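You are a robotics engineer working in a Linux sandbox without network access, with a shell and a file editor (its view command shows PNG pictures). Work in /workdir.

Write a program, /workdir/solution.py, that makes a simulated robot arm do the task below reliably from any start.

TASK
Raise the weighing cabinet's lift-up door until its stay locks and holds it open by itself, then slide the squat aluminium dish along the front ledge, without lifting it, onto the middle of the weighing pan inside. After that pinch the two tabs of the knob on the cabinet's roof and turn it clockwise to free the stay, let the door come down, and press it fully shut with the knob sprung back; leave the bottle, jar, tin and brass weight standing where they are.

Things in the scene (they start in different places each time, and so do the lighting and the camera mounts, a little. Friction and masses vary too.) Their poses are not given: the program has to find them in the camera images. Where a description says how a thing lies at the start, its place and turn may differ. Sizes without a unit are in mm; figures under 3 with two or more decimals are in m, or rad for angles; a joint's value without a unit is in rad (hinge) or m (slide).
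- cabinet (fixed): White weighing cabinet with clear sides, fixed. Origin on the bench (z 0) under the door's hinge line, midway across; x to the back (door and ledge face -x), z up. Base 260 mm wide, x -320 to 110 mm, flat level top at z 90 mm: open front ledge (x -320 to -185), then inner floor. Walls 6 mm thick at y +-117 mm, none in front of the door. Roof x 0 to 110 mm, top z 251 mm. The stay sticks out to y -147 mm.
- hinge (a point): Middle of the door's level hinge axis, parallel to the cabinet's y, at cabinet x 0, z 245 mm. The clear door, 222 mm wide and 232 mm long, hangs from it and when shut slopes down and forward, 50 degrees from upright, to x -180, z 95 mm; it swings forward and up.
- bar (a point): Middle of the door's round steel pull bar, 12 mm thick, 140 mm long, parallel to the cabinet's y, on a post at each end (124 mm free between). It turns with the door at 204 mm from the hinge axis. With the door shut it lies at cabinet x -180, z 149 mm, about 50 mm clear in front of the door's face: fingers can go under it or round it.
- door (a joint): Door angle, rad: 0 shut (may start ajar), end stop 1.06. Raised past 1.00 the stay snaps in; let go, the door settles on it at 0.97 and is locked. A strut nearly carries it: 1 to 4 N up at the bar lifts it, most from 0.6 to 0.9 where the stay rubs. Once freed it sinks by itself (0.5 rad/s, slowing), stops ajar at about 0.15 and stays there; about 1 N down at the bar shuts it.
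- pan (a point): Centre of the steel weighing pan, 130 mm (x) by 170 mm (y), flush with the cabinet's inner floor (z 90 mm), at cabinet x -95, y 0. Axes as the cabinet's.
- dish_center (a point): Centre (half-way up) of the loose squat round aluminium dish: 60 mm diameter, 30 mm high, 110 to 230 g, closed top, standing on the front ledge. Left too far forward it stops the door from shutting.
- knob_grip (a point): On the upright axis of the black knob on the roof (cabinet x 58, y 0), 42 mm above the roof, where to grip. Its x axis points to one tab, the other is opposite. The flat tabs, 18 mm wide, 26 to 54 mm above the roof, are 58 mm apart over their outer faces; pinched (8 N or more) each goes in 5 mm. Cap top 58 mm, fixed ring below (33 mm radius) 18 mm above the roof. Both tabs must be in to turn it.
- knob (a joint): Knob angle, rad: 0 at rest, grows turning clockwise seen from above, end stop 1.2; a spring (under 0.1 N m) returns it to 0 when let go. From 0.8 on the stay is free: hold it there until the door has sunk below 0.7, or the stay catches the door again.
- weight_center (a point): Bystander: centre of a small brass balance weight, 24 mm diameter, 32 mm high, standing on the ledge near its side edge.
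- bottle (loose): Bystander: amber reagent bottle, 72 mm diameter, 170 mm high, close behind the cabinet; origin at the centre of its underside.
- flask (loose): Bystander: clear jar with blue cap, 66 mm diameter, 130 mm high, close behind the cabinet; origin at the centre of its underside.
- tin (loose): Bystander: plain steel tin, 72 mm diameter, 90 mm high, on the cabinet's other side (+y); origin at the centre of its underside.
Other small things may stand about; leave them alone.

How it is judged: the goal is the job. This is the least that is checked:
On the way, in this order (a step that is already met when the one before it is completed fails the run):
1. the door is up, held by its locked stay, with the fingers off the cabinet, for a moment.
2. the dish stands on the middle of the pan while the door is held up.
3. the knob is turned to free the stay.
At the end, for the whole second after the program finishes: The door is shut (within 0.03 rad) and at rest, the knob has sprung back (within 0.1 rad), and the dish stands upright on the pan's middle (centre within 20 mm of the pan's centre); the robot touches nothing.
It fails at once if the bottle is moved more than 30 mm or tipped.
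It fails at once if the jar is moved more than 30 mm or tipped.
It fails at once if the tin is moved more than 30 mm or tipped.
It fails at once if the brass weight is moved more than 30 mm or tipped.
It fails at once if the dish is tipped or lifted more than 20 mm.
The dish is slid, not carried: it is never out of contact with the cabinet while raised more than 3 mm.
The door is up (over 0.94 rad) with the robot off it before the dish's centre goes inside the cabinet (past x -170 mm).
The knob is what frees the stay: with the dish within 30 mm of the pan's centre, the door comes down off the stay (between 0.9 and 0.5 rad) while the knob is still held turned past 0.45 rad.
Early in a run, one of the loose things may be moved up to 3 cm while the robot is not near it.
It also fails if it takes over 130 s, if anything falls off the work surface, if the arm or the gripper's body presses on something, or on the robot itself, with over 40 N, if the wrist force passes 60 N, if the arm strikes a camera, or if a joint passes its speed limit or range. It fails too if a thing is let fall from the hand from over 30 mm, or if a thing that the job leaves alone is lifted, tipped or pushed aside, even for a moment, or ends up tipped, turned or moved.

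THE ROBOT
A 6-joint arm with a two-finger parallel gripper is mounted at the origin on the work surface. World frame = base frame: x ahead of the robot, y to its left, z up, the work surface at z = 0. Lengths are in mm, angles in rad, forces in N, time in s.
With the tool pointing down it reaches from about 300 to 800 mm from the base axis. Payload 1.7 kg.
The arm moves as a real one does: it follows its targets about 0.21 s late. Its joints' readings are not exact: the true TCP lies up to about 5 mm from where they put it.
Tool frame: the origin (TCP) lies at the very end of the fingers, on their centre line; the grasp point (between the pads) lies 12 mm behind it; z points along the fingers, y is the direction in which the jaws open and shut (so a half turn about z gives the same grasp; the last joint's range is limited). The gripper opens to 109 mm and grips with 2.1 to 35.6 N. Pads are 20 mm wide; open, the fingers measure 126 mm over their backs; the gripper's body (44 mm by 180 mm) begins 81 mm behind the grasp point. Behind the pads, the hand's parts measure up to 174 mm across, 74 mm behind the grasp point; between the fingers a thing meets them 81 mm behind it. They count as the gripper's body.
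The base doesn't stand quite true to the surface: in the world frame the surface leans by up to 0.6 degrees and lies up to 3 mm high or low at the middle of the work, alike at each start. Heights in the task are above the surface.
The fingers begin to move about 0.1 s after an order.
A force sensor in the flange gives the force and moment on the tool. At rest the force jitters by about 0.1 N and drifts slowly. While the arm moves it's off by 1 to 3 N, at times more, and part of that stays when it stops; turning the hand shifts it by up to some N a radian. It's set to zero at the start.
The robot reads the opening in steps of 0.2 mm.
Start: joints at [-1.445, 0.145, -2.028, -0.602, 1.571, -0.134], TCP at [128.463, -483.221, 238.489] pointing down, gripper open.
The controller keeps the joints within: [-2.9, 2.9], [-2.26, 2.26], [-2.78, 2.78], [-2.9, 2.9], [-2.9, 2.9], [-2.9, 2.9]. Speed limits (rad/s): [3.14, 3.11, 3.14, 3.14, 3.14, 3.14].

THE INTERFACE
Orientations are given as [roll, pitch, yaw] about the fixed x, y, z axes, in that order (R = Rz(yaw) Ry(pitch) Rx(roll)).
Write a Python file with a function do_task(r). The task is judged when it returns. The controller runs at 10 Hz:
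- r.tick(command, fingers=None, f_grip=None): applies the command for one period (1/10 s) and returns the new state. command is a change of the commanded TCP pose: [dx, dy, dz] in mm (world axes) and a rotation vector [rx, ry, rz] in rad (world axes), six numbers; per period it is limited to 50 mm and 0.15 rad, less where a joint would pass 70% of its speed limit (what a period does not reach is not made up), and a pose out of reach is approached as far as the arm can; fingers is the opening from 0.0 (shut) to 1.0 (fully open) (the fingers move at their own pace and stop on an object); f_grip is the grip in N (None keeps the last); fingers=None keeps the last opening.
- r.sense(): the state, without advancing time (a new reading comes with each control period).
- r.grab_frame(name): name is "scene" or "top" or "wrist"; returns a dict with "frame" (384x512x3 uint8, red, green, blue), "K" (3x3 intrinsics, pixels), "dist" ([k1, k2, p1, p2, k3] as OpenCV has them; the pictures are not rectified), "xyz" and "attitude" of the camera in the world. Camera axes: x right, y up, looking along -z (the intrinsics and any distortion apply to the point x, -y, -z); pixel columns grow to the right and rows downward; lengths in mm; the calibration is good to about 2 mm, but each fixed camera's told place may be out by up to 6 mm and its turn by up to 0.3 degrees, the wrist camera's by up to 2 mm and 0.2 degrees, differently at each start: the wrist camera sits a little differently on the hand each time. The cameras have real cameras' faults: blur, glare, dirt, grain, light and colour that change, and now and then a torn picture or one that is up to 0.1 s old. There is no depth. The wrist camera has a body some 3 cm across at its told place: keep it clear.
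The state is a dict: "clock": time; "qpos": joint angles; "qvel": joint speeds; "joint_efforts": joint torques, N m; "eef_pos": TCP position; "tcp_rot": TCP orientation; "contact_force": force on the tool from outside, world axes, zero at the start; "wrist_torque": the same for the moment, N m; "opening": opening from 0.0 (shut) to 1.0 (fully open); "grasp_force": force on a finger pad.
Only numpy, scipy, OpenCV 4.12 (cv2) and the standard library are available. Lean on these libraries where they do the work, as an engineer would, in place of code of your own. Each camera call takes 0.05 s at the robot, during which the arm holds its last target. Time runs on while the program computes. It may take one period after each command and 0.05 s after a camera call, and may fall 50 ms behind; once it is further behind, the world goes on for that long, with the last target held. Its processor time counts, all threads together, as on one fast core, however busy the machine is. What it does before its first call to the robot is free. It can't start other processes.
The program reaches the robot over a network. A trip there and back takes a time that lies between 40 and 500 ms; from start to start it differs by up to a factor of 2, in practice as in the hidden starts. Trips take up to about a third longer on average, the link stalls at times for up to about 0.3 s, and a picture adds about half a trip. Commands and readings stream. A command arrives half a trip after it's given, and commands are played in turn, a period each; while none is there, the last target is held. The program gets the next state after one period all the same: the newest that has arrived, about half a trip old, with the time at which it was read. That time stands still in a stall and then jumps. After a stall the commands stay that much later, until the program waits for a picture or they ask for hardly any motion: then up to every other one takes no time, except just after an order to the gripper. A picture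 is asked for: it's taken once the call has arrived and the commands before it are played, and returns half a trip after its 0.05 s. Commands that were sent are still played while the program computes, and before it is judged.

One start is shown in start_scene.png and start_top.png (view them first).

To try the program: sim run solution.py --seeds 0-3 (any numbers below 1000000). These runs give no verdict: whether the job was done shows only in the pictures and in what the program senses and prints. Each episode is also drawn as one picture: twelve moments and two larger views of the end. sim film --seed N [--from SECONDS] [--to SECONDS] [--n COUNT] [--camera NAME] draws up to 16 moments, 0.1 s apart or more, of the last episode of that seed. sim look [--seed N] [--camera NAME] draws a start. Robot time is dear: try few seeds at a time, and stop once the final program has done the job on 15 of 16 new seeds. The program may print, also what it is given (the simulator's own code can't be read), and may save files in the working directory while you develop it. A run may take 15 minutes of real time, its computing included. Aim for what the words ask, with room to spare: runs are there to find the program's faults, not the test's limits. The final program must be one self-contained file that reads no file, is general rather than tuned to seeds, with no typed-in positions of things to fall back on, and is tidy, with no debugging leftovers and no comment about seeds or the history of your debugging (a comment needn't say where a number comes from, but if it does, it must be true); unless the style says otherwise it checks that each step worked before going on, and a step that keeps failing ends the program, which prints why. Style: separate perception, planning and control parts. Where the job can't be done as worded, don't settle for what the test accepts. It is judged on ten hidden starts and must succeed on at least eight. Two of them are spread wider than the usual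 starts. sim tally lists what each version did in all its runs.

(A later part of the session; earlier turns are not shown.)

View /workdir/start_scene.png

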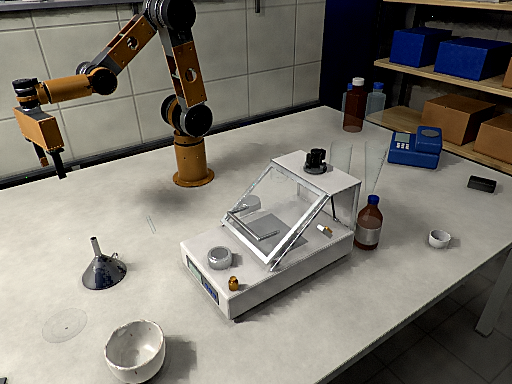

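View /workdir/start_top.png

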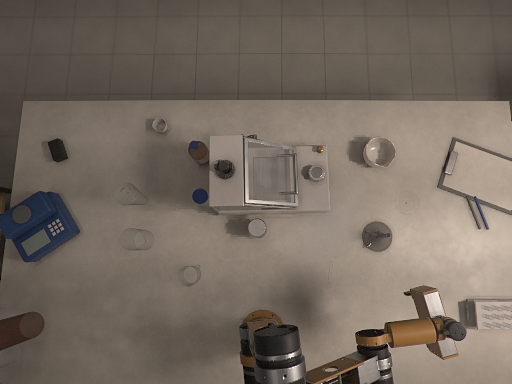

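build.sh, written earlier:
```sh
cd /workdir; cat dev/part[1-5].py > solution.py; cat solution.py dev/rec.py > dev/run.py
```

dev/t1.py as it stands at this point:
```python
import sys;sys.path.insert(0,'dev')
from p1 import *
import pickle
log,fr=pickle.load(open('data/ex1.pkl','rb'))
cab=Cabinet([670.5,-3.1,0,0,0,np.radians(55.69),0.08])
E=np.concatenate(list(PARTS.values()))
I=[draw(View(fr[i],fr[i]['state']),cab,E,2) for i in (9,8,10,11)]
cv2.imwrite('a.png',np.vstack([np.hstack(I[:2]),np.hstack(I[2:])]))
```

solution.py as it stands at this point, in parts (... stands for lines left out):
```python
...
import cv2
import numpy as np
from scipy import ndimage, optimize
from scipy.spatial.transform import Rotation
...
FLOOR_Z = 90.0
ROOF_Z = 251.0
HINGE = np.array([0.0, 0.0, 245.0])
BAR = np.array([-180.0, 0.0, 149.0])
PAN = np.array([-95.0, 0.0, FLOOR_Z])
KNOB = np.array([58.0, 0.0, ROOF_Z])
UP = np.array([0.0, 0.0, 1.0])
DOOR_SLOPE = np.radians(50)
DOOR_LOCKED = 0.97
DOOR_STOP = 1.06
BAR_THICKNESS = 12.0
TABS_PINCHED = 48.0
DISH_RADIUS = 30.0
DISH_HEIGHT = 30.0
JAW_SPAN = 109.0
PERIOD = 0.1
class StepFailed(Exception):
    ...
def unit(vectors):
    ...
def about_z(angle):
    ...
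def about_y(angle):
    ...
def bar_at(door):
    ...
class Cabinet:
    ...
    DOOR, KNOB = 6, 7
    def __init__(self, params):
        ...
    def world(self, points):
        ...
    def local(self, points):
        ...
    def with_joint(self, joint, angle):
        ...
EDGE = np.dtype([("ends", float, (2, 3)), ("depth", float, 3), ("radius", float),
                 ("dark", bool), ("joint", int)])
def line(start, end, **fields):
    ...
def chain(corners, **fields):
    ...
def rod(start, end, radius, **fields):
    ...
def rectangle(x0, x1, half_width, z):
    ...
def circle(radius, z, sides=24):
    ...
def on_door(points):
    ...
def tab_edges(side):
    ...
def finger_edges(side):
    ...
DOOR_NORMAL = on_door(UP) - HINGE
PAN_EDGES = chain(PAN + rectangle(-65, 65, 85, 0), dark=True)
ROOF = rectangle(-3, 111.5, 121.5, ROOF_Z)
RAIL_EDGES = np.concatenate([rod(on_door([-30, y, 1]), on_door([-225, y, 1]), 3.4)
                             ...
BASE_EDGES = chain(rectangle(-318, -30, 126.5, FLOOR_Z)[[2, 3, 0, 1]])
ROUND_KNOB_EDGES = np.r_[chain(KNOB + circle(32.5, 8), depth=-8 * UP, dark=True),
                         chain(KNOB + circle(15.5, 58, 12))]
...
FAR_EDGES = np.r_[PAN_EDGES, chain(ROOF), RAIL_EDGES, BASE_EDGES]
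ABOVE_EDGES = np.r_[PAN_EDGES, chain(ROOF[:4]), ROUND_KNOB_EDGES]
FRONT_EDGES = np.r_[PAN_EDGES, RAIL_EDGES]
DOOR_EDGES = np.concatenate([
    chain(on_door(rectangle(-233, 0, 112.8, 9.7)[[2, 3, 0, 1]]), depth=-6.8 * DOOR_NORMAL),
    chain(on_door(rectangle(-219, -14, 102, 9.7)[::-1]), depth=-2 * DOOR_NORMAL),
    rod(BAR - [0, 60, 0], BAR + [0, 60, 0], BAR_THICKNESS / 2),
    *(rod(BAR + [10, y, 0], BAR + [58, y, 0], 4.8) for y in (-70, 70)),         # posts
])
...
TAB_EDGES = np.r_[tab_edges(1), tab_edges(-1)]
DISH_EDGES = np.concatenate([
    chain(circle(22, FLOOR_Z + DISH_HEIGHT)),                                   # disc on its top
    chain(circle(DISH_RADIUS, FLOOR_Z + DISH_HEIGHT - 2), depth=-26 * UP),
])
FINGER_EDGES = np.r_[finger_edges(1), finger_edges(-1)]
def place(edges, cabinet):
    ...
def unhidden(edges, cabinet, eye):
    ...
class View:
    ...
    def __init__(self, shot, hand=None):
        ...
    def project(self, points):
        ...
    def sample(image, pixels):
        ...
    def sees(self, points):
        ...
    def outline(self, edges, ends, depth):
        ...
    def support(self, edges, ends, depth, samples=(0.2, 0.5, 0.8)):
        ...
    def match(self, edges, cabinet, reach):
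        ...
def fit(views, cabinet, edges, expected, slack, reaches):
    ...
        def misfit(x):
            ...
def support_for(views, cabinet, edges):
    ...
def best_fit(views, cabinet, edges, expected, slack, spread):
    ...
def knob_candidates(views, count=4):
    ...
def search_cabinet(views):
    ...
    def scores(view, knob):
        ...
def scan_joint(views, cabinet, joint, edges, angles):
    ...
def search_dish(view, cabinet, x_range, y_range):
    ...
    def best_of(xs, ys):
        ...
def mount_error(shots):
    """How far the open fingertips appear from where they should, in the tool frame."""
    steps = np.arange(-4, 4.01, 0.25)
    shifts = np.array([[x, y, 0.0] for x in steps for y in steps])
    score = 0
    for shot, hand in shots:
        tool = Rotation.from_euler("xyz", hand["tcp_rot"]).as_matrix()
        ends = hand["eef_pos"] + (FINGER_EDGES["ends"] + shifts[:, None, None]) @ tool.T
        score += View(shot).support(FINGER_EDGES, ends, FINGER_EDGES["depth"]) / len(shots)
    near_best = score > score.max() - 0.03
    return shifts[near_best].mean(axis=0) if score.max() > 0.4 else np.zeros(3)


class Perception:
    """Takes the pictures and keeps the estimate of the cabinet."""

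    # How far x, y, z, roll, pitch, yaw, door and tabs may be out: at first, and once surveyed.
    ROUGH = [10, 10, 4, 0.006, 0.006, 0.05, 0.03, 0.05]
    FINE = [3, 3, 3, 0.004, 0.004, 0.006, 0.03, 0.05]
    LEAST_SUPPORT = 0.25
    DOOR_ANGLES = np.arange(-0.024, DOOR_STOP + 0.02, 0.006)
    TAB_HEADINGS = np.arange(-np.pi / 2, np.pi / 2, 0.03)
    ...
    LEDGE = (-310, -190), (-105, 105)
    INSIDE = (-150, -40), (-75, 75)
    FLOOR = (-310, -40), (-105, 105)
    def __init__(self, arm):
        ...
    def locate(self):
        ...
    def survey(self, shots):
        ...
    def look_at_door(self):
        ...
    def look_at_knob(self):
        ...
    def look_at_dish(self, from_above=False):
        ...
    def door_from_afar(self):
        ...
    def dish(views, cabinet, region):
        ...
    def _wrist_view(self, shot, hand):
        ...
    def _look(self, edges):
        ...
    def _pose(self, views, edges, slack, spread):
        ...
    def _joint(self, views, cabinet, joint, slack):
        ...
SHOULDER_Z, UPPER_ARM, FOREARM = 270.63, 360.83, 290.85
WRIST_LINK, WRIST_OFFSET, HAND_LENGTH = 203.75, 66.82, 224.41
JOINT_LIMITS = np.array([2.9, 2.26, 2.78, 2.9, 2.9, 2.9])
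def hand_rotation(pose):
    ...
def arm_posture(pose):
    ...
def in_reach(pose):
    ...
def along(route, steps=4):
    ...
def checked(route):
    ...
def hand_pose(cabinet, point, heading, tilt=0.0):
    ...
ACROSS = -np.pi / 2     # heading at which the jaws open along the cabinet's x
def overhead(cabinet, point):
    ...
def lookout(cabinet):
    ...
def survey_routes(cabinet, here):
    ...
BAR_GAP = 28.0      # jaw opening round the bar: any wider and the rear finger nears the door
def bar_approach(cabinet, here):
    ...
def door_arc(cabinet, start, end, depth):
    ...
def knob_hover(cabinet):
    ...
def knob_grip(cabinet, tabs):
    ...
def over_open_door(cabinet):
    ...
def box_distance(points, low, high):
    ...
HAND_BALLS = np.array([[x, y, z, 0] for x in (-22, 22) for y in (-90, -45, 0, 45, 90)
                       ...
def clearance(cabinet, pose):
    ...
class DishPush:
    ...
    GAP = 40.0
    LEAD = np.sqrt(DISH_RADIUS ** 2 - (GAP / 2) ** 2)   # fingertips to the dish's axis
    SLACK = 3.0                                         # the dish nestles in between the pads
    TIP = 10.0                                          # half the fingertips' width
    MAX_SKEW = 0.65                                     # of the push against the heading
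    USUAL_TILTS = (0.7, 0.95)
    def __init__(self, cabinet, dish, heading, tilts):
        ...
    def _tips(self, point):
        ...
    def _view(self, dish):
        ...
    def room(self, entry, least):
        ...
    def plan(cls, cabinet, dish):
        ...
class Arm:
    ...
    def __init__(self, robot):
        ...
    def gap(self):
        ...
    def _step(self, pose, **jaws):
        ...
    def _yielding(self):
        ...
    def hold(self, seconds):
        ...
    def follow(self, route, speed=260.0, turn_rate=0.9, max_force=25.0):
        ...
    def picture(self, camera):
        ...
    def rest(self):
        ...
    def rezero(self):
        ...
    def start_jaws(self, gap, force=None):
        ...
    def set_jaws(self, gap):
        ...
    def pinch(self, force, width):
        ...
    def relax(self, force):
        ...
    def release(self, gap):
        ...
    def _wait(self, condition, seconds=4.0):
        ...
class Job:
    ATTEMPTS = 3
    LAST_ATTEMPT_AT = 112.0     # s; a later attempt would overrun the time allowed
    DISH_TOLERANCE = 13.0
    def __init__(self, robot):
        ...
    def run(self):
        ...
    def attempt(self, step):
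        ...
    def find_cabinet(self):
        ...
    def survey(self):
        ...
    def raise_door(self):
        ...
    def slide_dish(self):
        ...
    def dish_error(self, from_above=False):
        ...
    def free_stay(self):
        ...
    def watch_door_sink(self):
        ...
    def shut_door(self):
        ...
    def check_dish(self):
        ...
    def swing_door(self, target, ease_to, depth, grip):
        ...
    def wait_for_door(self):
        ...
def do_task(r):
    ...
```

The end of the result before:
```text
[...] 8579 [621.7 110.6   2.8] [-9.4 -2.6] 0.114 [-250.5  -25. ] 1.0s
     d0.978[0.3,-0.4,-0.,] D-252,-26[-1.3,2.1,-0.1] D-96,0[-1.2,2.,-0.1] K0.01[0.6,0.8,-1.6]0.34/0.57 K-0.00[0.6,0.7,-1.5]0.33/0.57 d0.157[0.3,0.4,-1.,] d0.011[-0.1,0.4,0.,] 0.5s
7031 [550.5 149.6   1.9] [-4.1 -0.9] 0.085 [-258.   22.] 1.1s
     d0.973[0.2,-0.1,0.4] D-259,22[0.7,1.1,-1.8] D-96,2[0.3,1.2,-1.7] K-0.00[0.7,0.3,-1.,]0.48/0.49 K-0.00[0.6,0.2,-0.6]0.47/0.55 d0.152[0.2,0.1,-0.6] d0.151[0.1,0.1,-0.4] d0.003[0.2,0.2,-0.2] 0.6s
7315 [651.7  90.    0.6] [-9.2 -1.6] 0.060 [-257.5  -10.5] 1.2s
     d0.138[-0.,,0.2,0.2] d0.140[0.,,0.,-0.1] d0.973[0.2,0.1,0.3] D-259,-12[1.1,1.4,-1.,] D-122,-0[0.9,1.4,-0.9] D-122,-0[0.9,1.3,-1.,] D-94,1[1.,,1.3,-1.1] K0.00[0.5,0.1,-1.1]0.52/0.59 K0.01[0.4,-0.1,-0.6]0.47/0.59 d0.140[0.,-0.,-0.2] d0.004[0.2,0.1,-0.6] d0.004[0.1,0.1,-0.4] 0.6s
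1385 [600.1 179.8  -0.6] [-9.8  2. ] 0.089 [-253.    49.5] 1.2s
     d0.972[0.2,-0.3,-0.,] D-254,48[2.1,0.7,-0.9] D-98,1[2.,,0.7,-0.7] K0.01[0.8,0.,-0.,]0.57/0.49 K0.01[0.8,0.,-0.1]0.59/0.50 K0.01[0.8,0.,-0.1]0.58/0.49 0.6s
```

```bash
cd /workdir; F=$(echo data/run_{4758,1559,2324,9768,1630,1139,8579,7031,7315,1385}.pkl); python3 dev/stress.py noise $F > n.txt & python3 dev/stress.py bright $F > b.txt; wait; cat n.txt; echo; cat b.txt; awk 'length>100{print FILENAME": "FNR}' solution.py
```

```text
4758 [646.2 -69.5   1.8] [-9.   3.5] 0.045 [-271.    71.5] 1.4s
     d0.975[0.,-0.3,0.4] D-273,72[1.7,0.7,-0.3] D-100,1[0.8,1.6,0.6] K-0.01[0.4,0.6,-0.1]0.51/0.45 K-0.01[0.4,0.6,-0.,]0.45/0.50 0.7s
1559 [671.3  -3.9   3.4] [-7.6 -1.5] 0.082 [-266.5   12.5] 1.3s
     d0.978[-0.1,-0.2,0.,] D-266,11[0.,,1.8,-1.9] D-100,0[-0.5,2.,-1.5] K0.01[0.2,0.5,-1.8]0.50/0.51 K-0.00[0.2,0.6,-1.3]0.42/0.51 K0.00[0.2,0.4,-1.7]0.47/0.46 0.6s
2324 [653.2 -94.6   4.7] [-5.4 -0.6] 0.098 [-256.   40.] 1.3s
     d0.980[0.6,-0.3,-0.9] D-257,38[0.9,1.5,-1.8] D-98,2[0.9,1.5,-1.7] K-0.00[0.9,0.2,-1.8]0.53/0.44 K-0.01[1.,,0.1,-1.9]0.54/0.45 0.6s
9768 [591.3 219.6   0.3] [-12.5  -1.3] 0.031 [-247.5  -21.5] 1.2s
     d0.978[0.,-0.3,-0.4] D-245,-22[0.1,2.7,0.,] D-97,1[0.1,2.6,0.1] K-0.03[0.8,-0.,-0.2]0.44/0.50 K0.01[0.9,0.4,0.,]0.47/0.46 0.6s
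1630 [687.1 -22.9   1.1] [-7.4  5.9] 0.087 [-276.    4.] 1.1s
     d0.958[0.4,0.3,-0.1] D-276,4[1.4,1.,-0.4] D-96,-0[1.4,1.,-0.3] K0.00[-0.2,0.3,0.4]0.45/0.50 K-0.00[-0.,,0.1,1.,]0.44/0.54 d0.150[-0.2,0.4,0.1] d0.004[-0.4,0.2,0.5] 0.6s
1139 [639.7 -10.9   3.8] [-7.6  1.9] 0.092 [-243.    27.5] 1.2s
     d0.977[-0.2,-0.4,-0.,] D-242,27[-1.1,1.8,-0.7] D-93,0[-2.2,2.6,0.4] K0.01[0.3,0.5,-1.6]0.50/0.50 K0.01[0.4,0.2,-1.3]0.44/0.48 d0.139[-0.1,0.3,0.7] d0.003[0.1,0.5,-0.3] 0.5s
8579 [621.8 110.4   2.6] [-9.6 -1.2] 0.113 [-251.   -26.5] 1.2s
     d0.979[0.,-0.3,-0.1] D-252,-26[-1.,,2.3,-0.1] D-96,0[-0.7,2.4,-0.3] K-0.00[0.5,0.8,-1.7]0.33/0.51 K-0.02[0.6,0.7,-1.8]0.29/0.51 d0.158[0.5,0.3,-1.4] d0.009[-0.3,0.4,0.,] 0.5s
7031 [551.1 149.5   1.7] [-9.1 -0.3] 0.057 [-258.5   17.5] 1.2s
     d0.974[0.2,-2.6,0.4] D-259,21[0.6,0.1,-1.8] D-95,2[0.6,0.1,-1.7] K0.00[0.5,0.5,-1.7]0.45/0.45 K0.00[0.7,0.4,-1.2]0.44/0.49 d0.153[0.2,-2.2,-0.6] d0.152[0.2,-2.2,-0.3] d0.007[0.3,-2.1,-0.3] 0.7s
7315 [651.8  90.    0.5] [-8.9 -1.4] 0.060 [-258.   -10.5] 1.3s
     d0.137[-0.1,0.2,0.2] d0.140[0.,0.,0.] d0.975[0.,0.,0.1] D-258,-12[1.5,1.3,-1.4] D-122,-0[1.4,1.3,-1.4] D-122,-0[1.8,1.,-1.8] D-94,1[1.3,1.2,-1.4] K0.00[0.3,0.1,-1.2]0.47/0.54 K0.01[0.4,0.2,-1.2]0.45/0.53 d0.141[-0.,-0.1,-0.1] d0.005[0.2,0.3,-0.5] d0.004[-0.,,0.6,0.2] 0.6s
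1385 [600.  179.9  -0.7] [-9.5  1.9] 0.089 [-253.    49.5] 1.2s
     d0.974[0.1,-0.3,-0.1] D-254,48[2.2,0.4,-1.1] D-97,0[2.2,0.4,-0.9] K0.01[1.,-0.1,0.1]0.56/0.45 K0.01[1.,,0.,-0.2]0.53/0.45 K0.01[1.,-0.,-0.]0.54/0.44 0.5s

4758 [646.1 -69.3   1.9] [-9.1  2.6] 0.050 [-273.    72.5] 1.4s
     d0.975[0.,-0.1,0.5] D-273,72[1.3,0.8,-0.3] D-100,2[1.1,0.9,-0.,] K-0.01[0.5,0.6,-0.1]0.53/0.39 K-0.01[0.5,0.5,0.3]0.49/0.48 0.7s
1559 [671.1  -3.9   3.4] [-7.3 -1.7] 0.082 [-267.    11.5] 1.3s
     d0.977[0.1,-0.,,0.,] D-266,11[0.1,1.7,-1.8] D-100,1[-0.6,1.8,-1.6] K-0.00[0.1,0.3,-1.2]0.51/0.49 K0.00[0.2,0.4,-1.1]0.46/0.51 K0.01[0.2,0.4,-1.3]0.55/0.48 0.7s
2324 [653.1 -94.5   3.9] [-5.8  0.4] 0.111 [-256.   40.] 1.2s
     d0.976[0.3,-0.5,0.1] D-256,38[0.6,1.3,-1.2] D-98,2[0.6,1.4,-1.1] K0.00[0.5,0.1,-1.1]0.47/0.40 K-0.01[0.5,0.,-0.9]0.49/0.43 0.7s
9768 [591.1 219.6  -0.1] [-12.7   0.1] 0.015 [-247.5  -21. ] 1.3s
     d0.976[-0.,-0.4,-0.1] D-246,-22[0.2,2.5,0.2] D-98,1[0.3,2.4,0.3] K0.00[0.6,0.8,-1.2]0.54/0.46 K0.01[0.5,0.8,-0.9]0.56/0.45 0.6s
1630 [687.1 -22.9   1.6] [-8.   3.9] 0.086 [-270.    6.] 1.2s
     d0.962[0.5,0.2,-0.3] D-276,3[1.3,0.7,-0.7] D-96,0[1.3,0.7,-0.6] K-0.01[0.3,0.1,0.3]0.49/0.48 K-0.02[0.4,0.,0.2]0.58/0.48 d0.152[-0.1,0.4,-0.3] d0.003[-0.1,0.3,0.1] 0.6s
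1139 [639.6 -11.1   4.1] [-7.4  1.5] 0.092 [-243.    27.5] 1.2s
     d0.975[0.,-0.2,-0.1] D-242,27[-0.5,1.6,-1.2] D-92,-0[-0.3,1.6,-1.2] K0.00[0.4,0.1,-1.,]0.54/0.50 K0.01[0.5,0.1,-0.9]0.48/0.49 d0.140[0.,0.5,0.1] d0.004[0.3,0.4,-1.,] 0.6s
8579 [621.8 111.1   2.6] [-9.5 -3.3] 0.117 [-250.5  -25. ] 1.2s
     d0.991[0.1,-0.3,0.1] D-252,-26[-1.9,2.1,0.,] D-96,0[-1.8,2.,,0.,] K0.01[0.7,1.,-1.9]0.32/0.47 K-0.04[1.2,-0.2,-0.2]0.34/0.48 d0.162[0.5,0.3,-1.3] d0.013[-0.1,0.4,0.,] 0.6s
7031 [550.6 149.6   1.8] [-4.9 -0.6] 0.086 [-258.   22.] 1.2s
     d0.974[0.3,-0.3,0.3] D-259,22[0.4,1.2,-1.6] D-96,2[0.2,1.1,-1.6] K-0.01[0.7,0.4,-1.4]0.50/0.44 K-0.01[0.7,0.2,-0.8]0.48/0.47 d0.154[0.2,0.1,-0.6] d0.153[0.1,0.1,-0.5] d0.003[0.1,0.1,0.,] 0.8s
7315 [651.6  89.9   0.5] [-9.  -1.2] 0.060 [-258.5   -9.5] 1.6s
     d0.137[-0.1,0.2,0.3] d0.147[0.1,0.1,-0.4] d0.974[0.2,0.,0.2] D-258,-12[1.4,1.3,-1.,] D-122,-0[1.1,1.3,-0.9] D-122,-0[1.1,1.1,-1.1] D-94,1[1.2,1.1,-1.1] K-0.00[0.4,0.4,-1.9]0.43/0.45 K0.01[0.4,0.3,-1.6]0.46/0.47 d0.146[0.1,0.,-0.6] d0.004[0.3,-0.,-0.7] d0.003[0.1,0.,-0.4] 0.6s
1385 [599.9 179.8  -0.5] [-9.4  2.1] 0.088 [-253.    49.5] 1.2s
     d0.972[0.3,-0.3,-0.2] D-254,48[2.2,0.5,-1.2] D-98,1[2.3,0.3,-1.2] K-0.00[0.8,0.1,-0.1]0.58/0.43 K-0.00[0.8,0.1,-0.2]0.60/0.42 K-0.00[0.8,0.1,-0.2]0.59/0.41 0.6s
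```

```bash
cd /workdir; sed -i 's/LEAST_SUPPORT = 0.25/LEAST_SUPPORT = 0.2/' dev/part3.py; sh dev/build.sh; sim run solution.py --seeds 102,201-206 | grep -v drawn
```

```text
seed 102: ran (71.04 s, 5.38 s of it while the program computed)
  peaks (forces smoothed over 0.04 s; joint_speed as a share of its limit): {'wrist_N': 23.68, 'joint_speed': 0.38}
  printed:
      0.8 s  find cabinet: at (600, 175) mm, turned 66 degrees
      6.8 s  survey: door at 0.09 rad, dish at [-253.   49.] mm
     22.4 s  raise door: locked at 0.98 rad
     34.0 s  slide dish: 1.1 mm from the pan's middle
     54.2 s  free stay: door down to 0.16 rad, knob back at 0.01 rad
     68.8 s  shut door: door at 0.004 rad
     69.3 s  check dish: 1.1 mm from the pan's middle
    Done: the dish is on the pan, the door is shut and the knob is back.
seed 201: ran (69.19 s, 5.36 s of it while the program computed)
  peaks (forces smoothed over 0.04 s; joint_speed as a share of its limit): {'wrist_N': 27.18, 'joint_speed': 0.34}
  printed:
      1.0 s  find cabinet: at (675, -53) mm, turned 77 degrees
      6.7 s  survey: door at 0.04 rad, dish at [-252.   -0.] mm
     22.4 s  raise door: locked at 0.98 rad
     33.9 s  slide dish: 1.0 mm from the pan's middle
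     51.9 s  free stay: door down to 0.14 rad, knob back at 0.00 rad
     66.8 s  shut door: door at 0.004 rad
     67.4 s  check dish: 1.0 mm from the pan's middle
    Done: the dish is on the pan, the door is shut and the knob is back.
seed 202: ran (70.2 s, 5.35 s of it while the program computed)
  peaks (forces smoothed over 0.04 s; joint_speed as a share of its limit): {'wrist_N': 24.61, 'joint_speed': 0.34}
  printed:
      0.9 s  find cabinet: at (614, 12) mm, turned 79 degrees
      6.6 s  survey: door at 0.01 rad, dish at [-263.   72.] mm
     22.4 s  raise door: locked at 0.99 rad
     34.6 s  slide dish: 0.5 mm from the pan's middle
     52.6 s  free stay: door down to 0.13 rad, knob back at -0.00 rad
     67.8 s  shut door: door at -0.005 rad
     68.4 s  check dish: 1.0 mm from the pan's middle
    Done: the dish is on the pan, the door is shut and the knob is back.
seed 203: ran (67.95 s, 5.33 s of it while the program computed)
  peaks (forces smoothed over 0.04 s; joint_speed as a share of its limit): {'wrist_N': 29.67, 'joint_speed': 0.36}
  printed:
      0.6 s  find cabinet: at (638, 87) mm, turned 64 degrees
      6.2 s  survey: door at 0.01 rad, dish at [-266.    7.] mm
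     21.3 s  raise door: locked at 0.97 rad
     32.8 s  slide dish: 2.1 mm from the pan's middle
     52.3 s  free stay: door down to 0.11 rad, knob back at -0.00 rad
     65.9 s  shut door: door at -0.007 rad
     66.2 s  check dish: 2.1 mm from the pan's middle
    Done: the dish is on the pan, the door is shut and the knob is back.
seed 204: ran (70.13 s, 5.38 s of it while the program computed)
  peaks (forces smoothed over 0.04 s; joint_speed as a share of its limit): {'wrist_N': 20.36, 'joint_speed': 0.36}
  printed:
      0.7 s  find cabinet: at (665, 89) mm, turned 63 degrees
      6.5 s  survey: door at 0.06 rad, dish at [-280.  -12.] mm
     21.6 s  raise door: locked at 0.97 rad
     33.7 s  slide dish: 1.4 mm from the pan's middle
     53.7 s  free stay: door down to 0.14 rad, knob back at 0.00 rad
     68.0 s  shut door: door at 0.016 rad
     68.4 s  check dish: 2.5 mm from the pan's middle
    Done: the dish is on the pan, the door is shut and the knob is back.
seed 205: ran (71.37 s, 5.32 s of it while the program computed)
  peaks (forces smoothed over 0.04 s; joint_speed as a share of its limit): {'wrist_N': 19.62, 'joint_speed': 0.35}
  printed:
      0.9 s  find cabinet: at (598, -93) mm, turned 62 degrees
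      6.3 s  survey: door at 0.09 rad, dish at [-260.   28.] mm
     21.8 s  raise door: locked at 0.98 rad
     33.5 s  slide dish: 0.5 mm from the pan's middle
     54.1 s  free stay: door down to 0.17 rad, knob back at 0.00 rad
     69.0 s  shut door: door at 0.004 rad
     69.6 s  check dish: 0.7 mm from the pan's middle
    Done: the dish is on the pan, the door is shut and the knob is back.
seed 206: ran (67.57 s, 5.43 s of it while the program computed)
  peaks (forces smoothed over 0.04 s; joint_speed as a share of its limit): {'wrist_N': 24.95, 'joint_speed': 0.36}
  printed:
      0.6 s  find cabinet: at (621, 83) mm, turned 67 degrees
      6.1 s  survey: door at 0.05 rad, dish at [-256.  -16.] mm
     20.8 s  raise door: locked at 0.97 rad
     32.2 s  slide dish: 0.7 mm from the pan's middle
     51.7 s  free stay: door down to 0.14 rad, knob back at -0.01 rad
     65.5 s  shut door: door at 0.002 rad
     65.8 s  check dish: 1.1 mm from the pan's middle
    Done: the dish is on the pan, the door is shut and the knob is back.
7 run
```

```bash
cd /workdir; sim film --seed 202 --from 26 --to 33 --n 12 --camera scene; ls -t pics | head -9
```

```bash
cd /workdir; sim run solution.py --seeds 207-211 | grep -v drawn
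```

```text
picture: /workdir/pics/part_0_202.png
part_0_202.png
film_25_206.png
film_25_205.png
film_25_204.png
film_25_203.png
film_25_202.png
film_25_201.png
film_25_102.png
film_18_102.png
```

```text
seed 207: ran (69.44 s, 5.32 s of it while the program computed)
  peaks (forces smoothed over 0.04 s; joint_speed as a share of its limit): {'wrist_N': 25.46, 'joint_speed': 0.36}
  printed:
      0.8 s  find cabinet: at (506, -20) mm, turned 76 degrees
      6.2 s  survey: door at 0.06 rad, dish at [-248.  -14.] mm
     21.6 s  raise door: locked at 0.97 rad
     32.7 s  slide dish: 2.2 mm from the pan's middle
     52.6 s  free stay: door down to 0.15 rad, knob back at -0.00 rad
     67.2 s  shut door: door at -0.000 rad
     67.7 s  check dish: 1.5 mm from the pan's middle
    Done: the dish is on the pan, the door is shut and the knob is back.
seed 208: ran (67.18 s, 5.58 s of it while the program computed)
  peaks (forces smoothed over 0.04 s; joint_speed as a share of its limit): {'wrist_N': 26.2, 'joint_speed': 0.36}
  printed:
      0.6 s  find cabinet: at (546, 109) mm, turned 75 degrees
      6.1 s  survey: door at 0.10 rad, dish at [-260.  -37.] mm
     20.7 s  raise door: locked at 0.98 rad
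     32.1 s  slide dish: 0.5 mm from the pan's middle
     51.5 s  free stay: door down to 0.14 rad, knob back at -0.00 rad
     65.1 s  shut door: door at -0.009 rad
     65.5 s  check dish: 1.5 mm from the pan's middle
    Done: the dish is on the pan, the door is shut and the knob is back.
seed 209: ran (67.74 s, 5.46 s of it while the program computed)
  peaks (forces smoothed over 0.04 s; joint_speed as a share of its limit): {'wrist_N': 24.24, 'joint_speed': 0.37}
  printed:
      0.6 s  find cabinet: at (629, 132) mm, turned 55 degrees
      6.3 s  survey: door at 0.09 rad, dish at [-262.   46.] mm
     20.8 s  raise door: locked at 0.97 rad
     32.5 s  slide dish: 1.6 mm from the pan's middle
     52.0 s  free stay: door down to 0.14 rad, knob back at 0.02 rad
     65.6 s  shut door: door at -0.004 rad
     66.0 s  check dish: 2.2 mm from the pan's middle
    Done: the dish is on the pan, the door is shut and the knob is back.
seed 210: ran (71.38 s, 5.17 s of it while the program computed)
  peaks (forces smoothed over 0.04 s; joint_speed as a share of its limit): {'wrist_N': 25.14, 'joint_speed': 0.35}
  printed:
      1.0 s  find cabinet: at (541, 27) mm, turned 78 degrees
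      6.6 s  survey: door at 0.03 rad, dish at [-270.   64.] mm
     22.3 s  raise door: locked at 0.98 rad
     34.3 s  slide dish: 1.6 mm from the pan's middle
     54.4 s  free stay: door down to 0.13 rad, knob back at 0.01 rad
     69.1 s  shut door: door at -0.005 rad
     69.6 s  check dish: 3.0 mm from the pan's middle
    Done: the dish is on the pan, the door is shut and the knob is back.
seed 211: ran (67.58 s, 5.23 s of it while the program computed)
  peaks (forces smoothed over 0.04 s; joint_speed as a share of its limit): {'wrist_N': 17.29, 'joint_speed': 0.36}
  printed:
      0.6 s  find cabinet: at (520, 136) mm, turned 79 degrees
      6.1 s  survey: door at 0.07 rad, dish at [-264.  -30.] mm
     20.8 s  raise door: locked at 0.99 rad
     32.2 s  slide dish: 0.5 mm from the pan's middle
     51.8 s  free stay: door down to 0.14 rad, knob back at -0.00 rad
     65.5 s  shut door: door at -0.008 rad
     65.9 s  check dish: 0.5 mm from the pan's middle
    Done: the dish is on the pan, the door is shut and the knob is back.
5 run
```

View /workdir/pics/part_0_202.png

```bash
cd /workdir; sim film --seed 208 --from 25 --to 31 --n 12 --camera wrist
```

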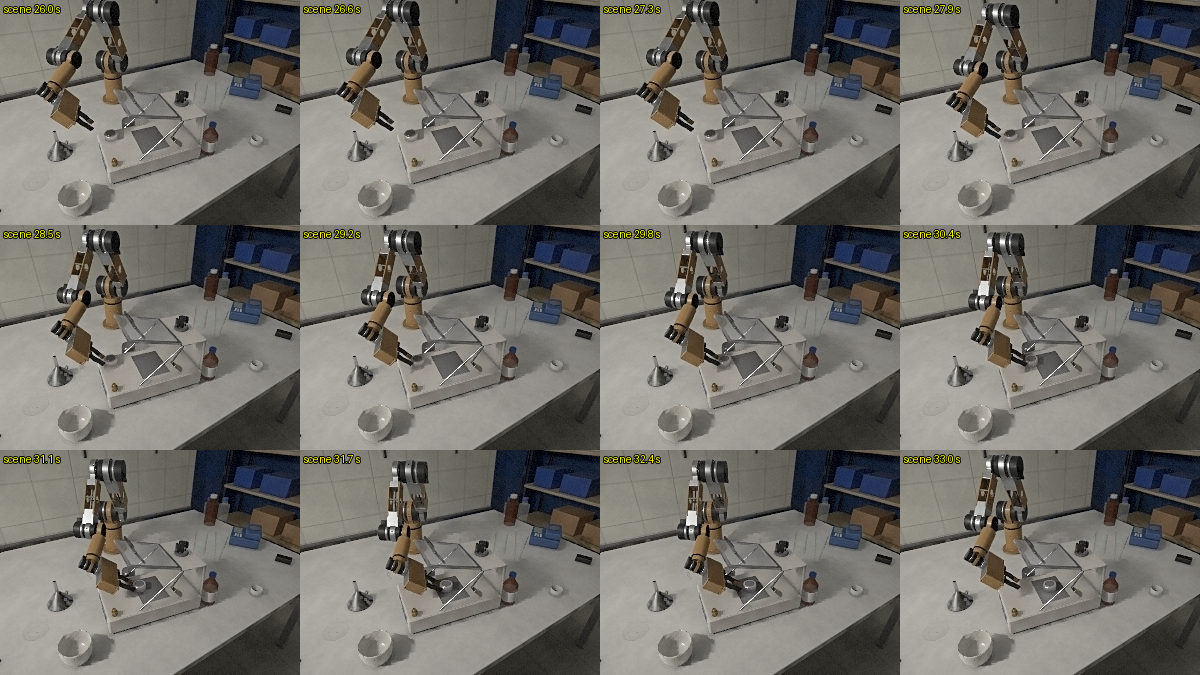

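```text
picture: /workdir/pics/part_1_208.png
```

View /workdir/pics/part_1_208.png

```bash
cd /workdir; cat > dev/t12.py <<'E'
exec(open('solution.py').read())
import pickle
log,fr=pickle.load(open('data/ex1.pkl','rb'))
A=0;B=0
for i,p in((3,(256,93)),(4,(489,108))):
    f=fr[i];u=cv2.undistortPoints(np.array(p,float).reshape(1,1,2),f['K'],f['dist']).ravel()
    d=unit(Rotation.from_euler('xyz',f['attitude']).apply([u[0],-u[1],-1]));M=np.eye(3)-np.outer(d,d);A=A+M;B=B+M@f['xyz']
top=np.linalg.solve(A,B);print('funnel top',top)
rng=np.random.default_rng(0);Z=[]
for i in range(150):
    x,y,yaw=rng.uniform(450,690),rng.uniform(-210,130),np.radians(rng.uniform(54,90))
    c=Cabinet([x+105*np.cos(yaw),y+105*np.sin(yaw),0,0,0,yaw,0,0])
    try:p=DishPush.plan(c,np.array([rng.uniform(-285,-240),rng.uniform(-45,75),90]))
    except StepFailed:continue
    Z.append(min((q[:3]+hand_rotation(q).apply(HAND_BALLS[:,:3])-HAND_BALLS[:,3:]*UP)[:,2].min() for q in p.approach+p.stroke[:2]))
print('lowest body point near ledge front',np.percentile(Z,[0,5,50]))
E
python3 dev/t12.py
```

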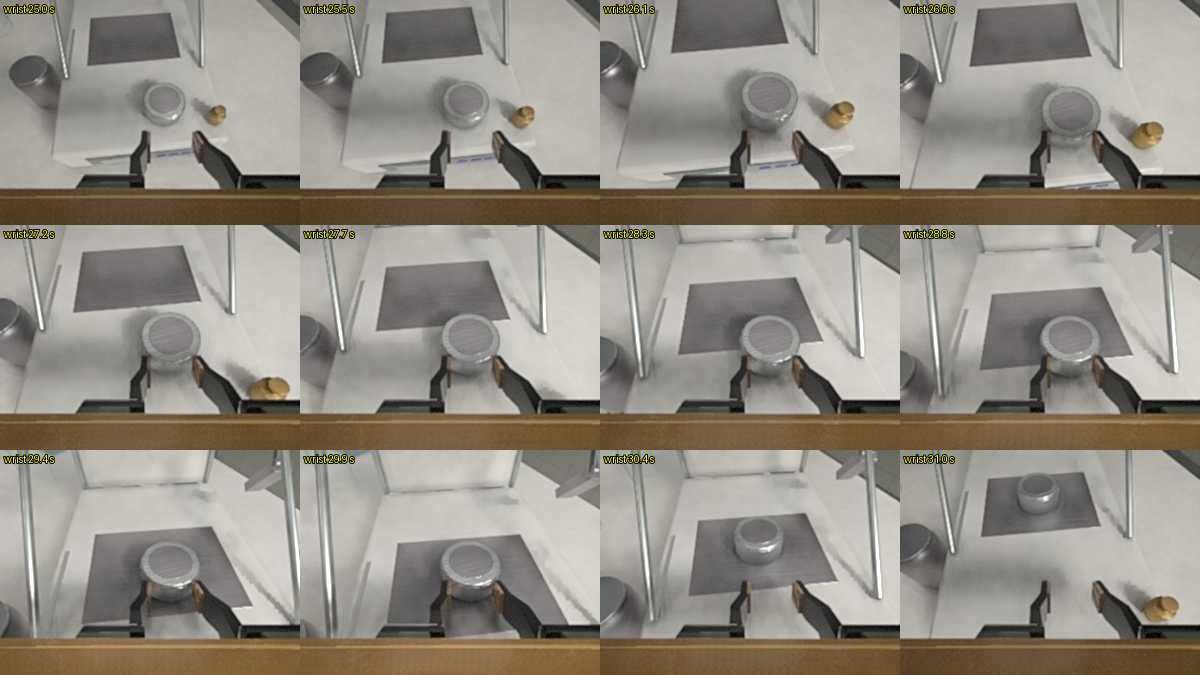

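```text
funnel top [ 371.84169993 -449.82252377  135.98873847]
lowest body point near ledge front [151.73495593 152.04160713 154.49156625]
```

```bash
cd /workdir; sim run solution.py --seeds 212-216 | grep -v drawn; sim tally; python3 - <<'E'
import cv2,numpy as np,glob
I=[]
for s in range(201,217):
    f=sorted(glob.glob(f'/workdir/pics/film_*_{s}.png'))[-1];im=cv2.imread(f)
    I.append(np.vstack([np.hstack([cv2.resize(im[60:225,40:260],(240,180)),cv2.resize(im[510:675,940:1160],(240,180))]),cv2.resize(im[675:1000,:600],(480,260))]))
cv2.imwrite('/workdir/a.png',np.vstack([np.hstack(I[i:i+4]) for i in range(0,16,4)]))
E
```

View /workdir/a.png

```text
seed 212: ran (70.08 s, 5.33 s of it while the program computed)
  peaks (forces smoothed over 0.04 s; joint_speed as a share of its limit): {'wrist_N': 20.9, 'joint_speed': 0.35}
  printed:
      1.0 s  find cabinet: at (531, -24) mm, turned 84 degrees
      6.6 s  survey: door at 0.03 rad, dish at [-260.   30.] mm
     22.5 s  raise door: locked at 0.98 rad
     34.3 s  slide dish: 0.5 mm from the pan's middle
     52.5 s  free stay: door down to 0.14 rad, knob back at -0.03 rad
     67.7 s  shut door: door at -0.002 rad
     68.3 s  check dish: 2.9 mm from the pan's middle
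    Done: the dish is on the pan, the door is shut and the knob is back.
seed 213: ran (74.33 s, 5.7 s of it while the program computed)
  peaks (forces smoothed over 0.04 s; joint_speed as a share of its limit): {'wrist_N': 24.39, 'joint_speed': 0.35}
  printed:
      1.0 s  find cabinet: at (647, 57) mm, turned 69 degrees
      7.0 s  survey: door at 0.12 rad, dish at [-244.   24.] mm
     22.6 s  raise door: locked at 0.98 rad
     34.1 s  slide dish: 1.8 mm from the pan's middle
     54.8 s  free stay: door down to 0.07 rad, knob back at 0.02 rad
     71.9 s  shut door: door at -0.009 rad
     72.5 s  check dish: 1.8 mm from the pan's middle
    Done: the dish is on the pan, the door is shut and the knob is back.
seed 214: ran (65.18 s, 5.28 s of it while the program computed)
  peaks (forces smoothed over 0.04 s; joint_speed as a share of its limit): {'wrist_N': 21.86, 'joint_speed': 0.33}
  printed:
      0.6 s  find cabinet: at (678, -15) mm, turned 88 degrees
      6.0 s  survey: door at 0.09 rad, dish at [-256.   70.] mm
     20.6 s  raise door: locked at 0.98 rad
     32.2 s  slide dish: 0.7 mm from the pan's middle
     49.2 s  free stay: door down to 0.14 rad, knob back at -0.01 rad
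     63.1 s  shut door: door at 0.021 rad
     63.5 s  check dish: 0.5 mm from the pan's middle
    Done: the dish is on the pan, the door is shut and the knob is back.
seed 215: ran (69.81 s, 5.47 s of it while the program computed)
  peaks (forces smoothed over 0.04 s; joint_speed as a share of its limit): {'wrist_N': 26.24, 'joint_speed': 0.34}
  printed:
      1.0 s  find cabinet: at (613, 3) mm, turned 86 degrees
      6.7 s  survey: door at 0.04 rad, dish at [-253.  -32.] mm
     22.7 s  raise door: locked at 0.98 rad
     34.3 s  slide dish: 0.5 mm from the pan's middle
     52.3 s  free stay: door down to 0.14 rad, knob back at -0.01 rad
     67.4 s  shut door: door at -0.004 rad
     68.0 s  check dish: 0.7 mm from the pan's middle
    Done: the dish is on the pan, the door is shut and the knob is back.
seed 216: ran (67.95 s, 5.45 s of it while the program computed)
  peaks (forces smoothed over 0.04 s; joint_speed as a share of its limit): {'wrist_N': 28.8, 'joint_speed': 0.36}
  printed:
      0.7 s  find cabinet: at (526, 135) mm, turned 77 degrees
      6.1 s  survey: door at 0.05 rad, dish at [-274.   -7.] mm
     21.0 s  raise door: locked at 0.98 rad
     32.6 s  slide dish: 0.7 mm from the pan's middle
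     52.1 s  free stay: door down to 0.14 rad, knob back at -0.02 rad
     65.8 s  shut door: door at -0.003 rad
     66.2 s  check dish: 0.5 mm from the pan's middle
    Done: the dish is on the pan, the door is shut and the knob is back.
5 run
version 1, dev/ex1.py: 1 runs, on seeds 0; peak wrist force 1 N, highest fall 0 mm, largest shift of a thing to be left alone 0 mm
version 2, dev/ex2.py: 1 runs, on seeds 1; peak wrist force 18 N, highest fall 0 mm, largest shift of a thing to be left alone 0 mm
version 3, dev/run.py: 1 runs, on seeds 2; peak wrist force 37 N, highest fall 0 mm, largest shift of a thing to be left alone 0 mm
version 4, dev/run.py: 3 runs, on seeds 0,3,28; peak wrist force 42 N, highest fall 0 mm, largest shift of a thing to be left alone 0 mm
version 5, dev/run.py: 4 runs, on seeds 5-6,18,20; peak wrist force 23 N, highest fall 0 mm, largest shift of a thing to be left alone 0 mm
version 6, dev/fault.py: 1 runs, on seeds 4; peak wrist force 17 N, highest fall 0 mm, largest shift of a thing to be left alone 0 mm
version 7, solution.py: 6 runs, on seeds 101-106; peak wrist force 27 N, highest fall 0 mm, largest shift of a thing to be left alone 0 mm
version 8, dev/run.py: 1 runs, on seeds 102; peak wrist force 25 N, highest fall 0 mm, largest shift of a thing to be left alone 0 mm
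version 9, solution.py as it stands: 17 runs, on seeds 102,201-216; peak wrist force 30 N, highest fall 0 mm, largest shift of a thing to be left alone 0 mm
```

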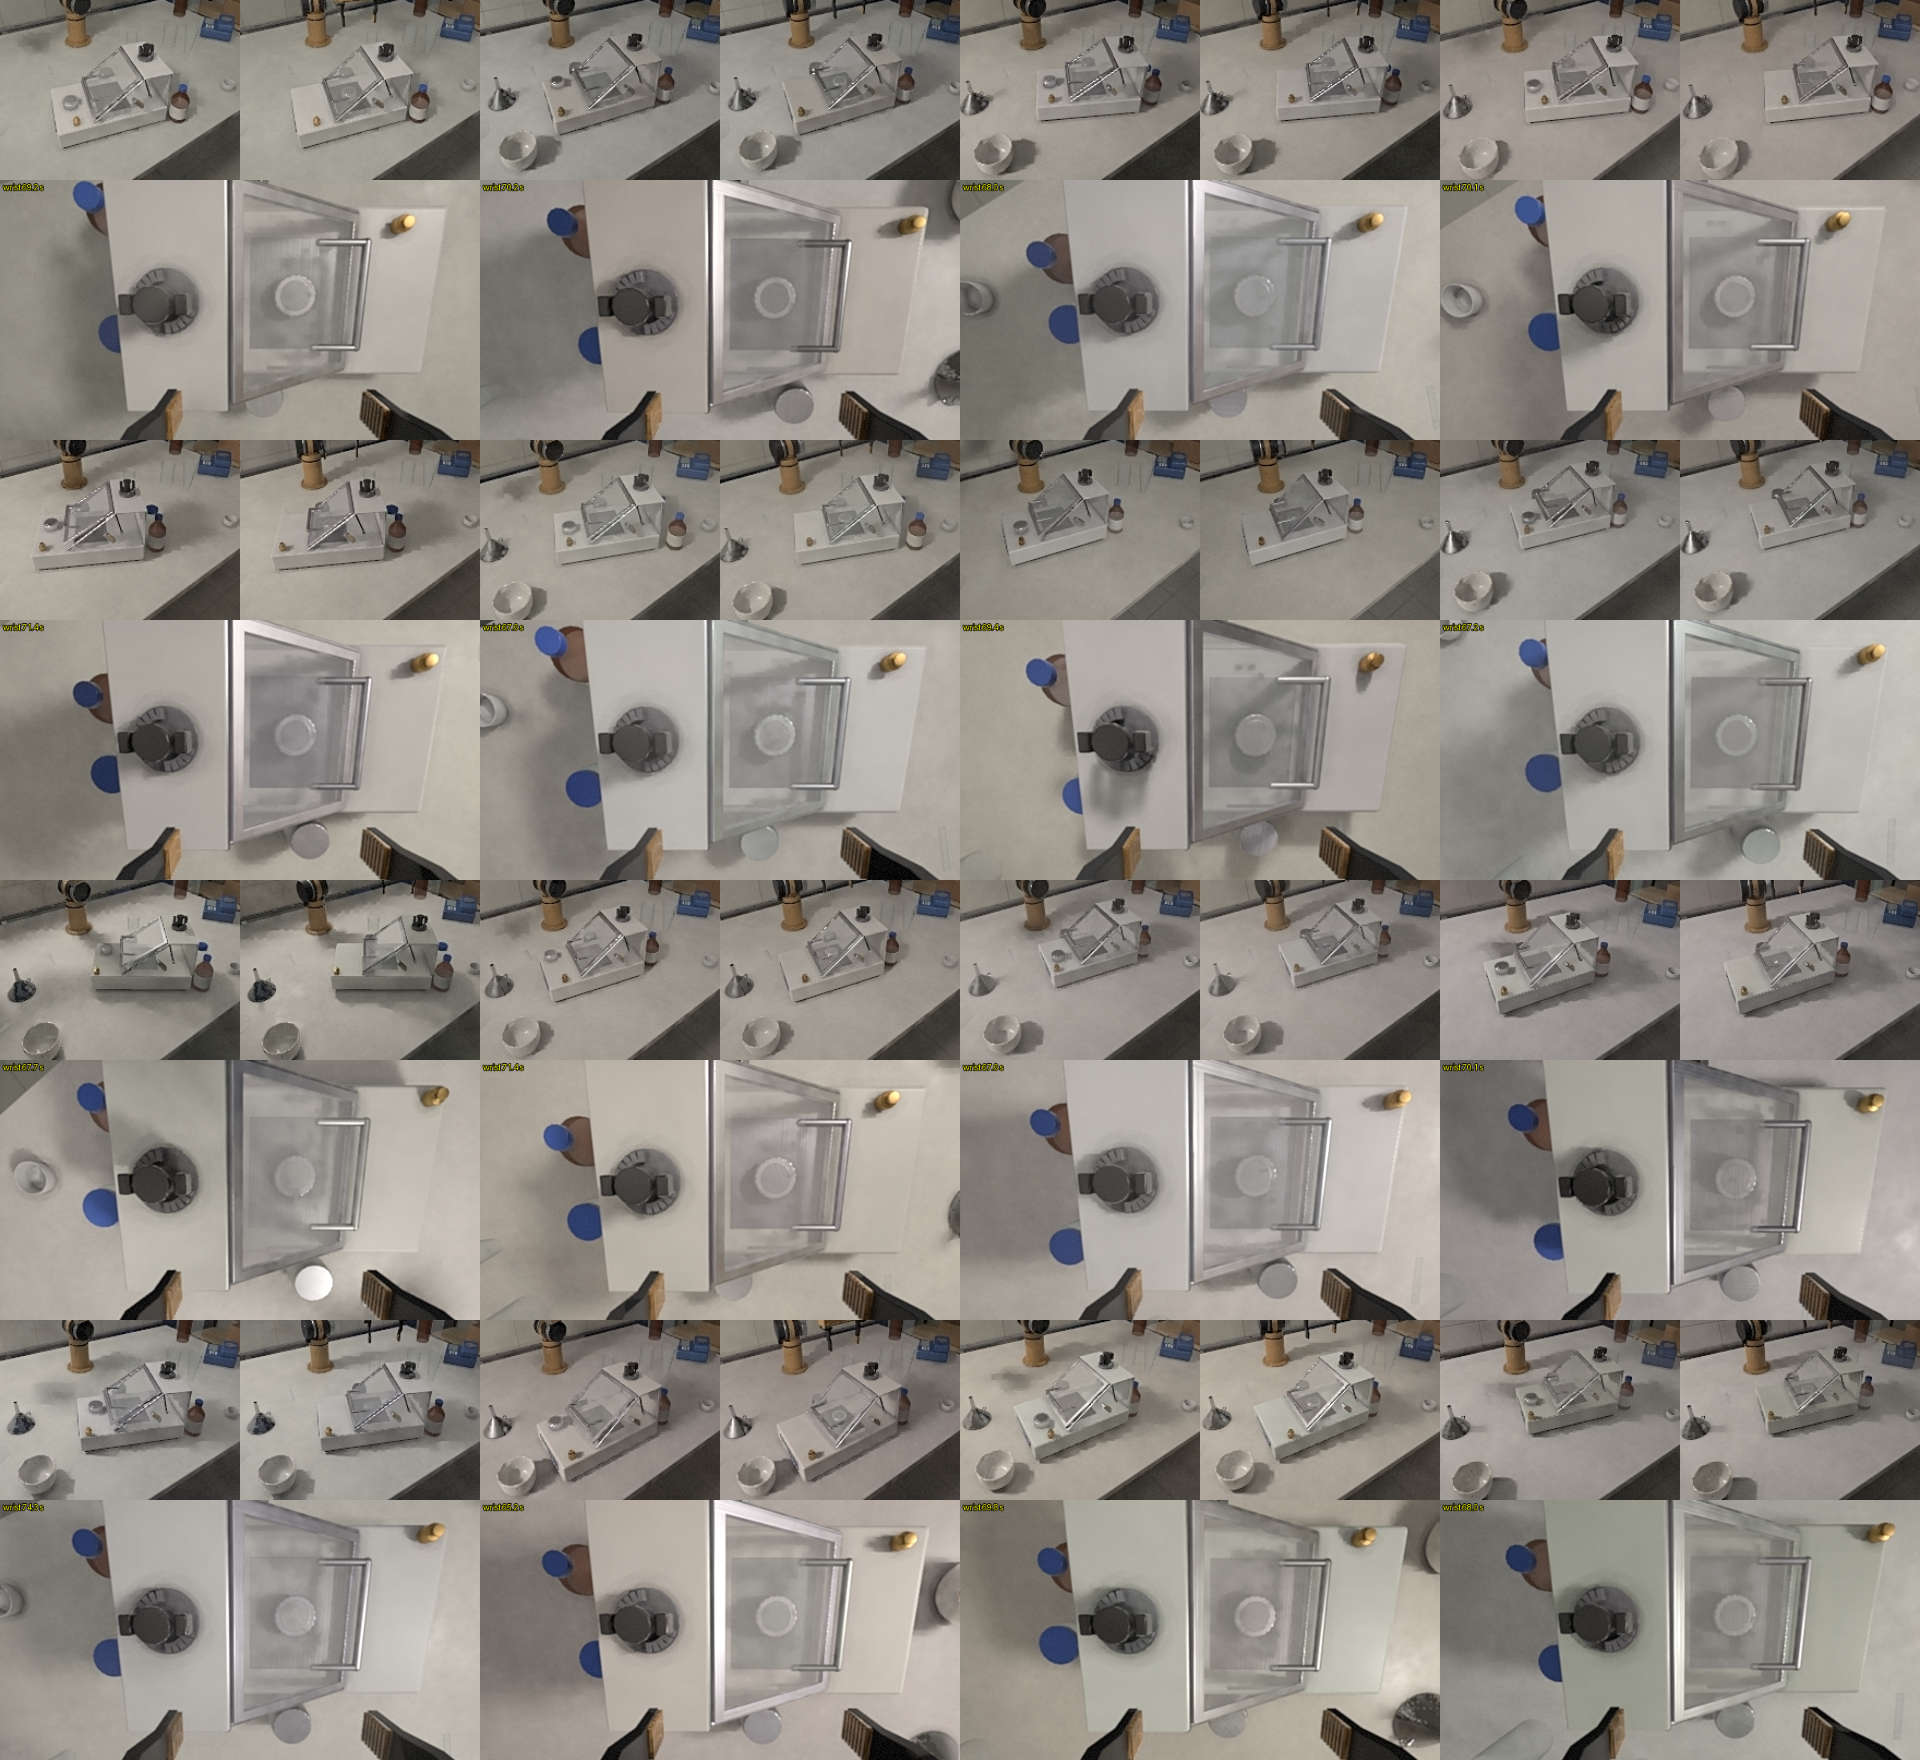

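```bash
cd /workdir; python3 - <<'E'
import re,ast
s=open('solution.py').read();t=ast.parse(s)
names={n.name for n in ast.walk(t) if isinstance(n,(ast.FunctionDef,ast.ClassDef))}|set(re.findall(r'^\s*([A-Z_]{3,}) =',s,re.M))
print('unused:',[n for n in names if len(re.findall(r'\b'+n+r'\b',s))<2],len(s.splitlines()),'lines')
E
grep -nE 'seed|open\(|pickle|debug|^import|^from' solution.py; rm -f a.png b.png c.png n.txt b.txt out.txt
```

```text
unused: ['do_task'] 1024 lines
12:import cv2
13:import numpy as np
14:from scipy import ndimage, optimize
15:from scipy.spatial.transform import Rotation
```

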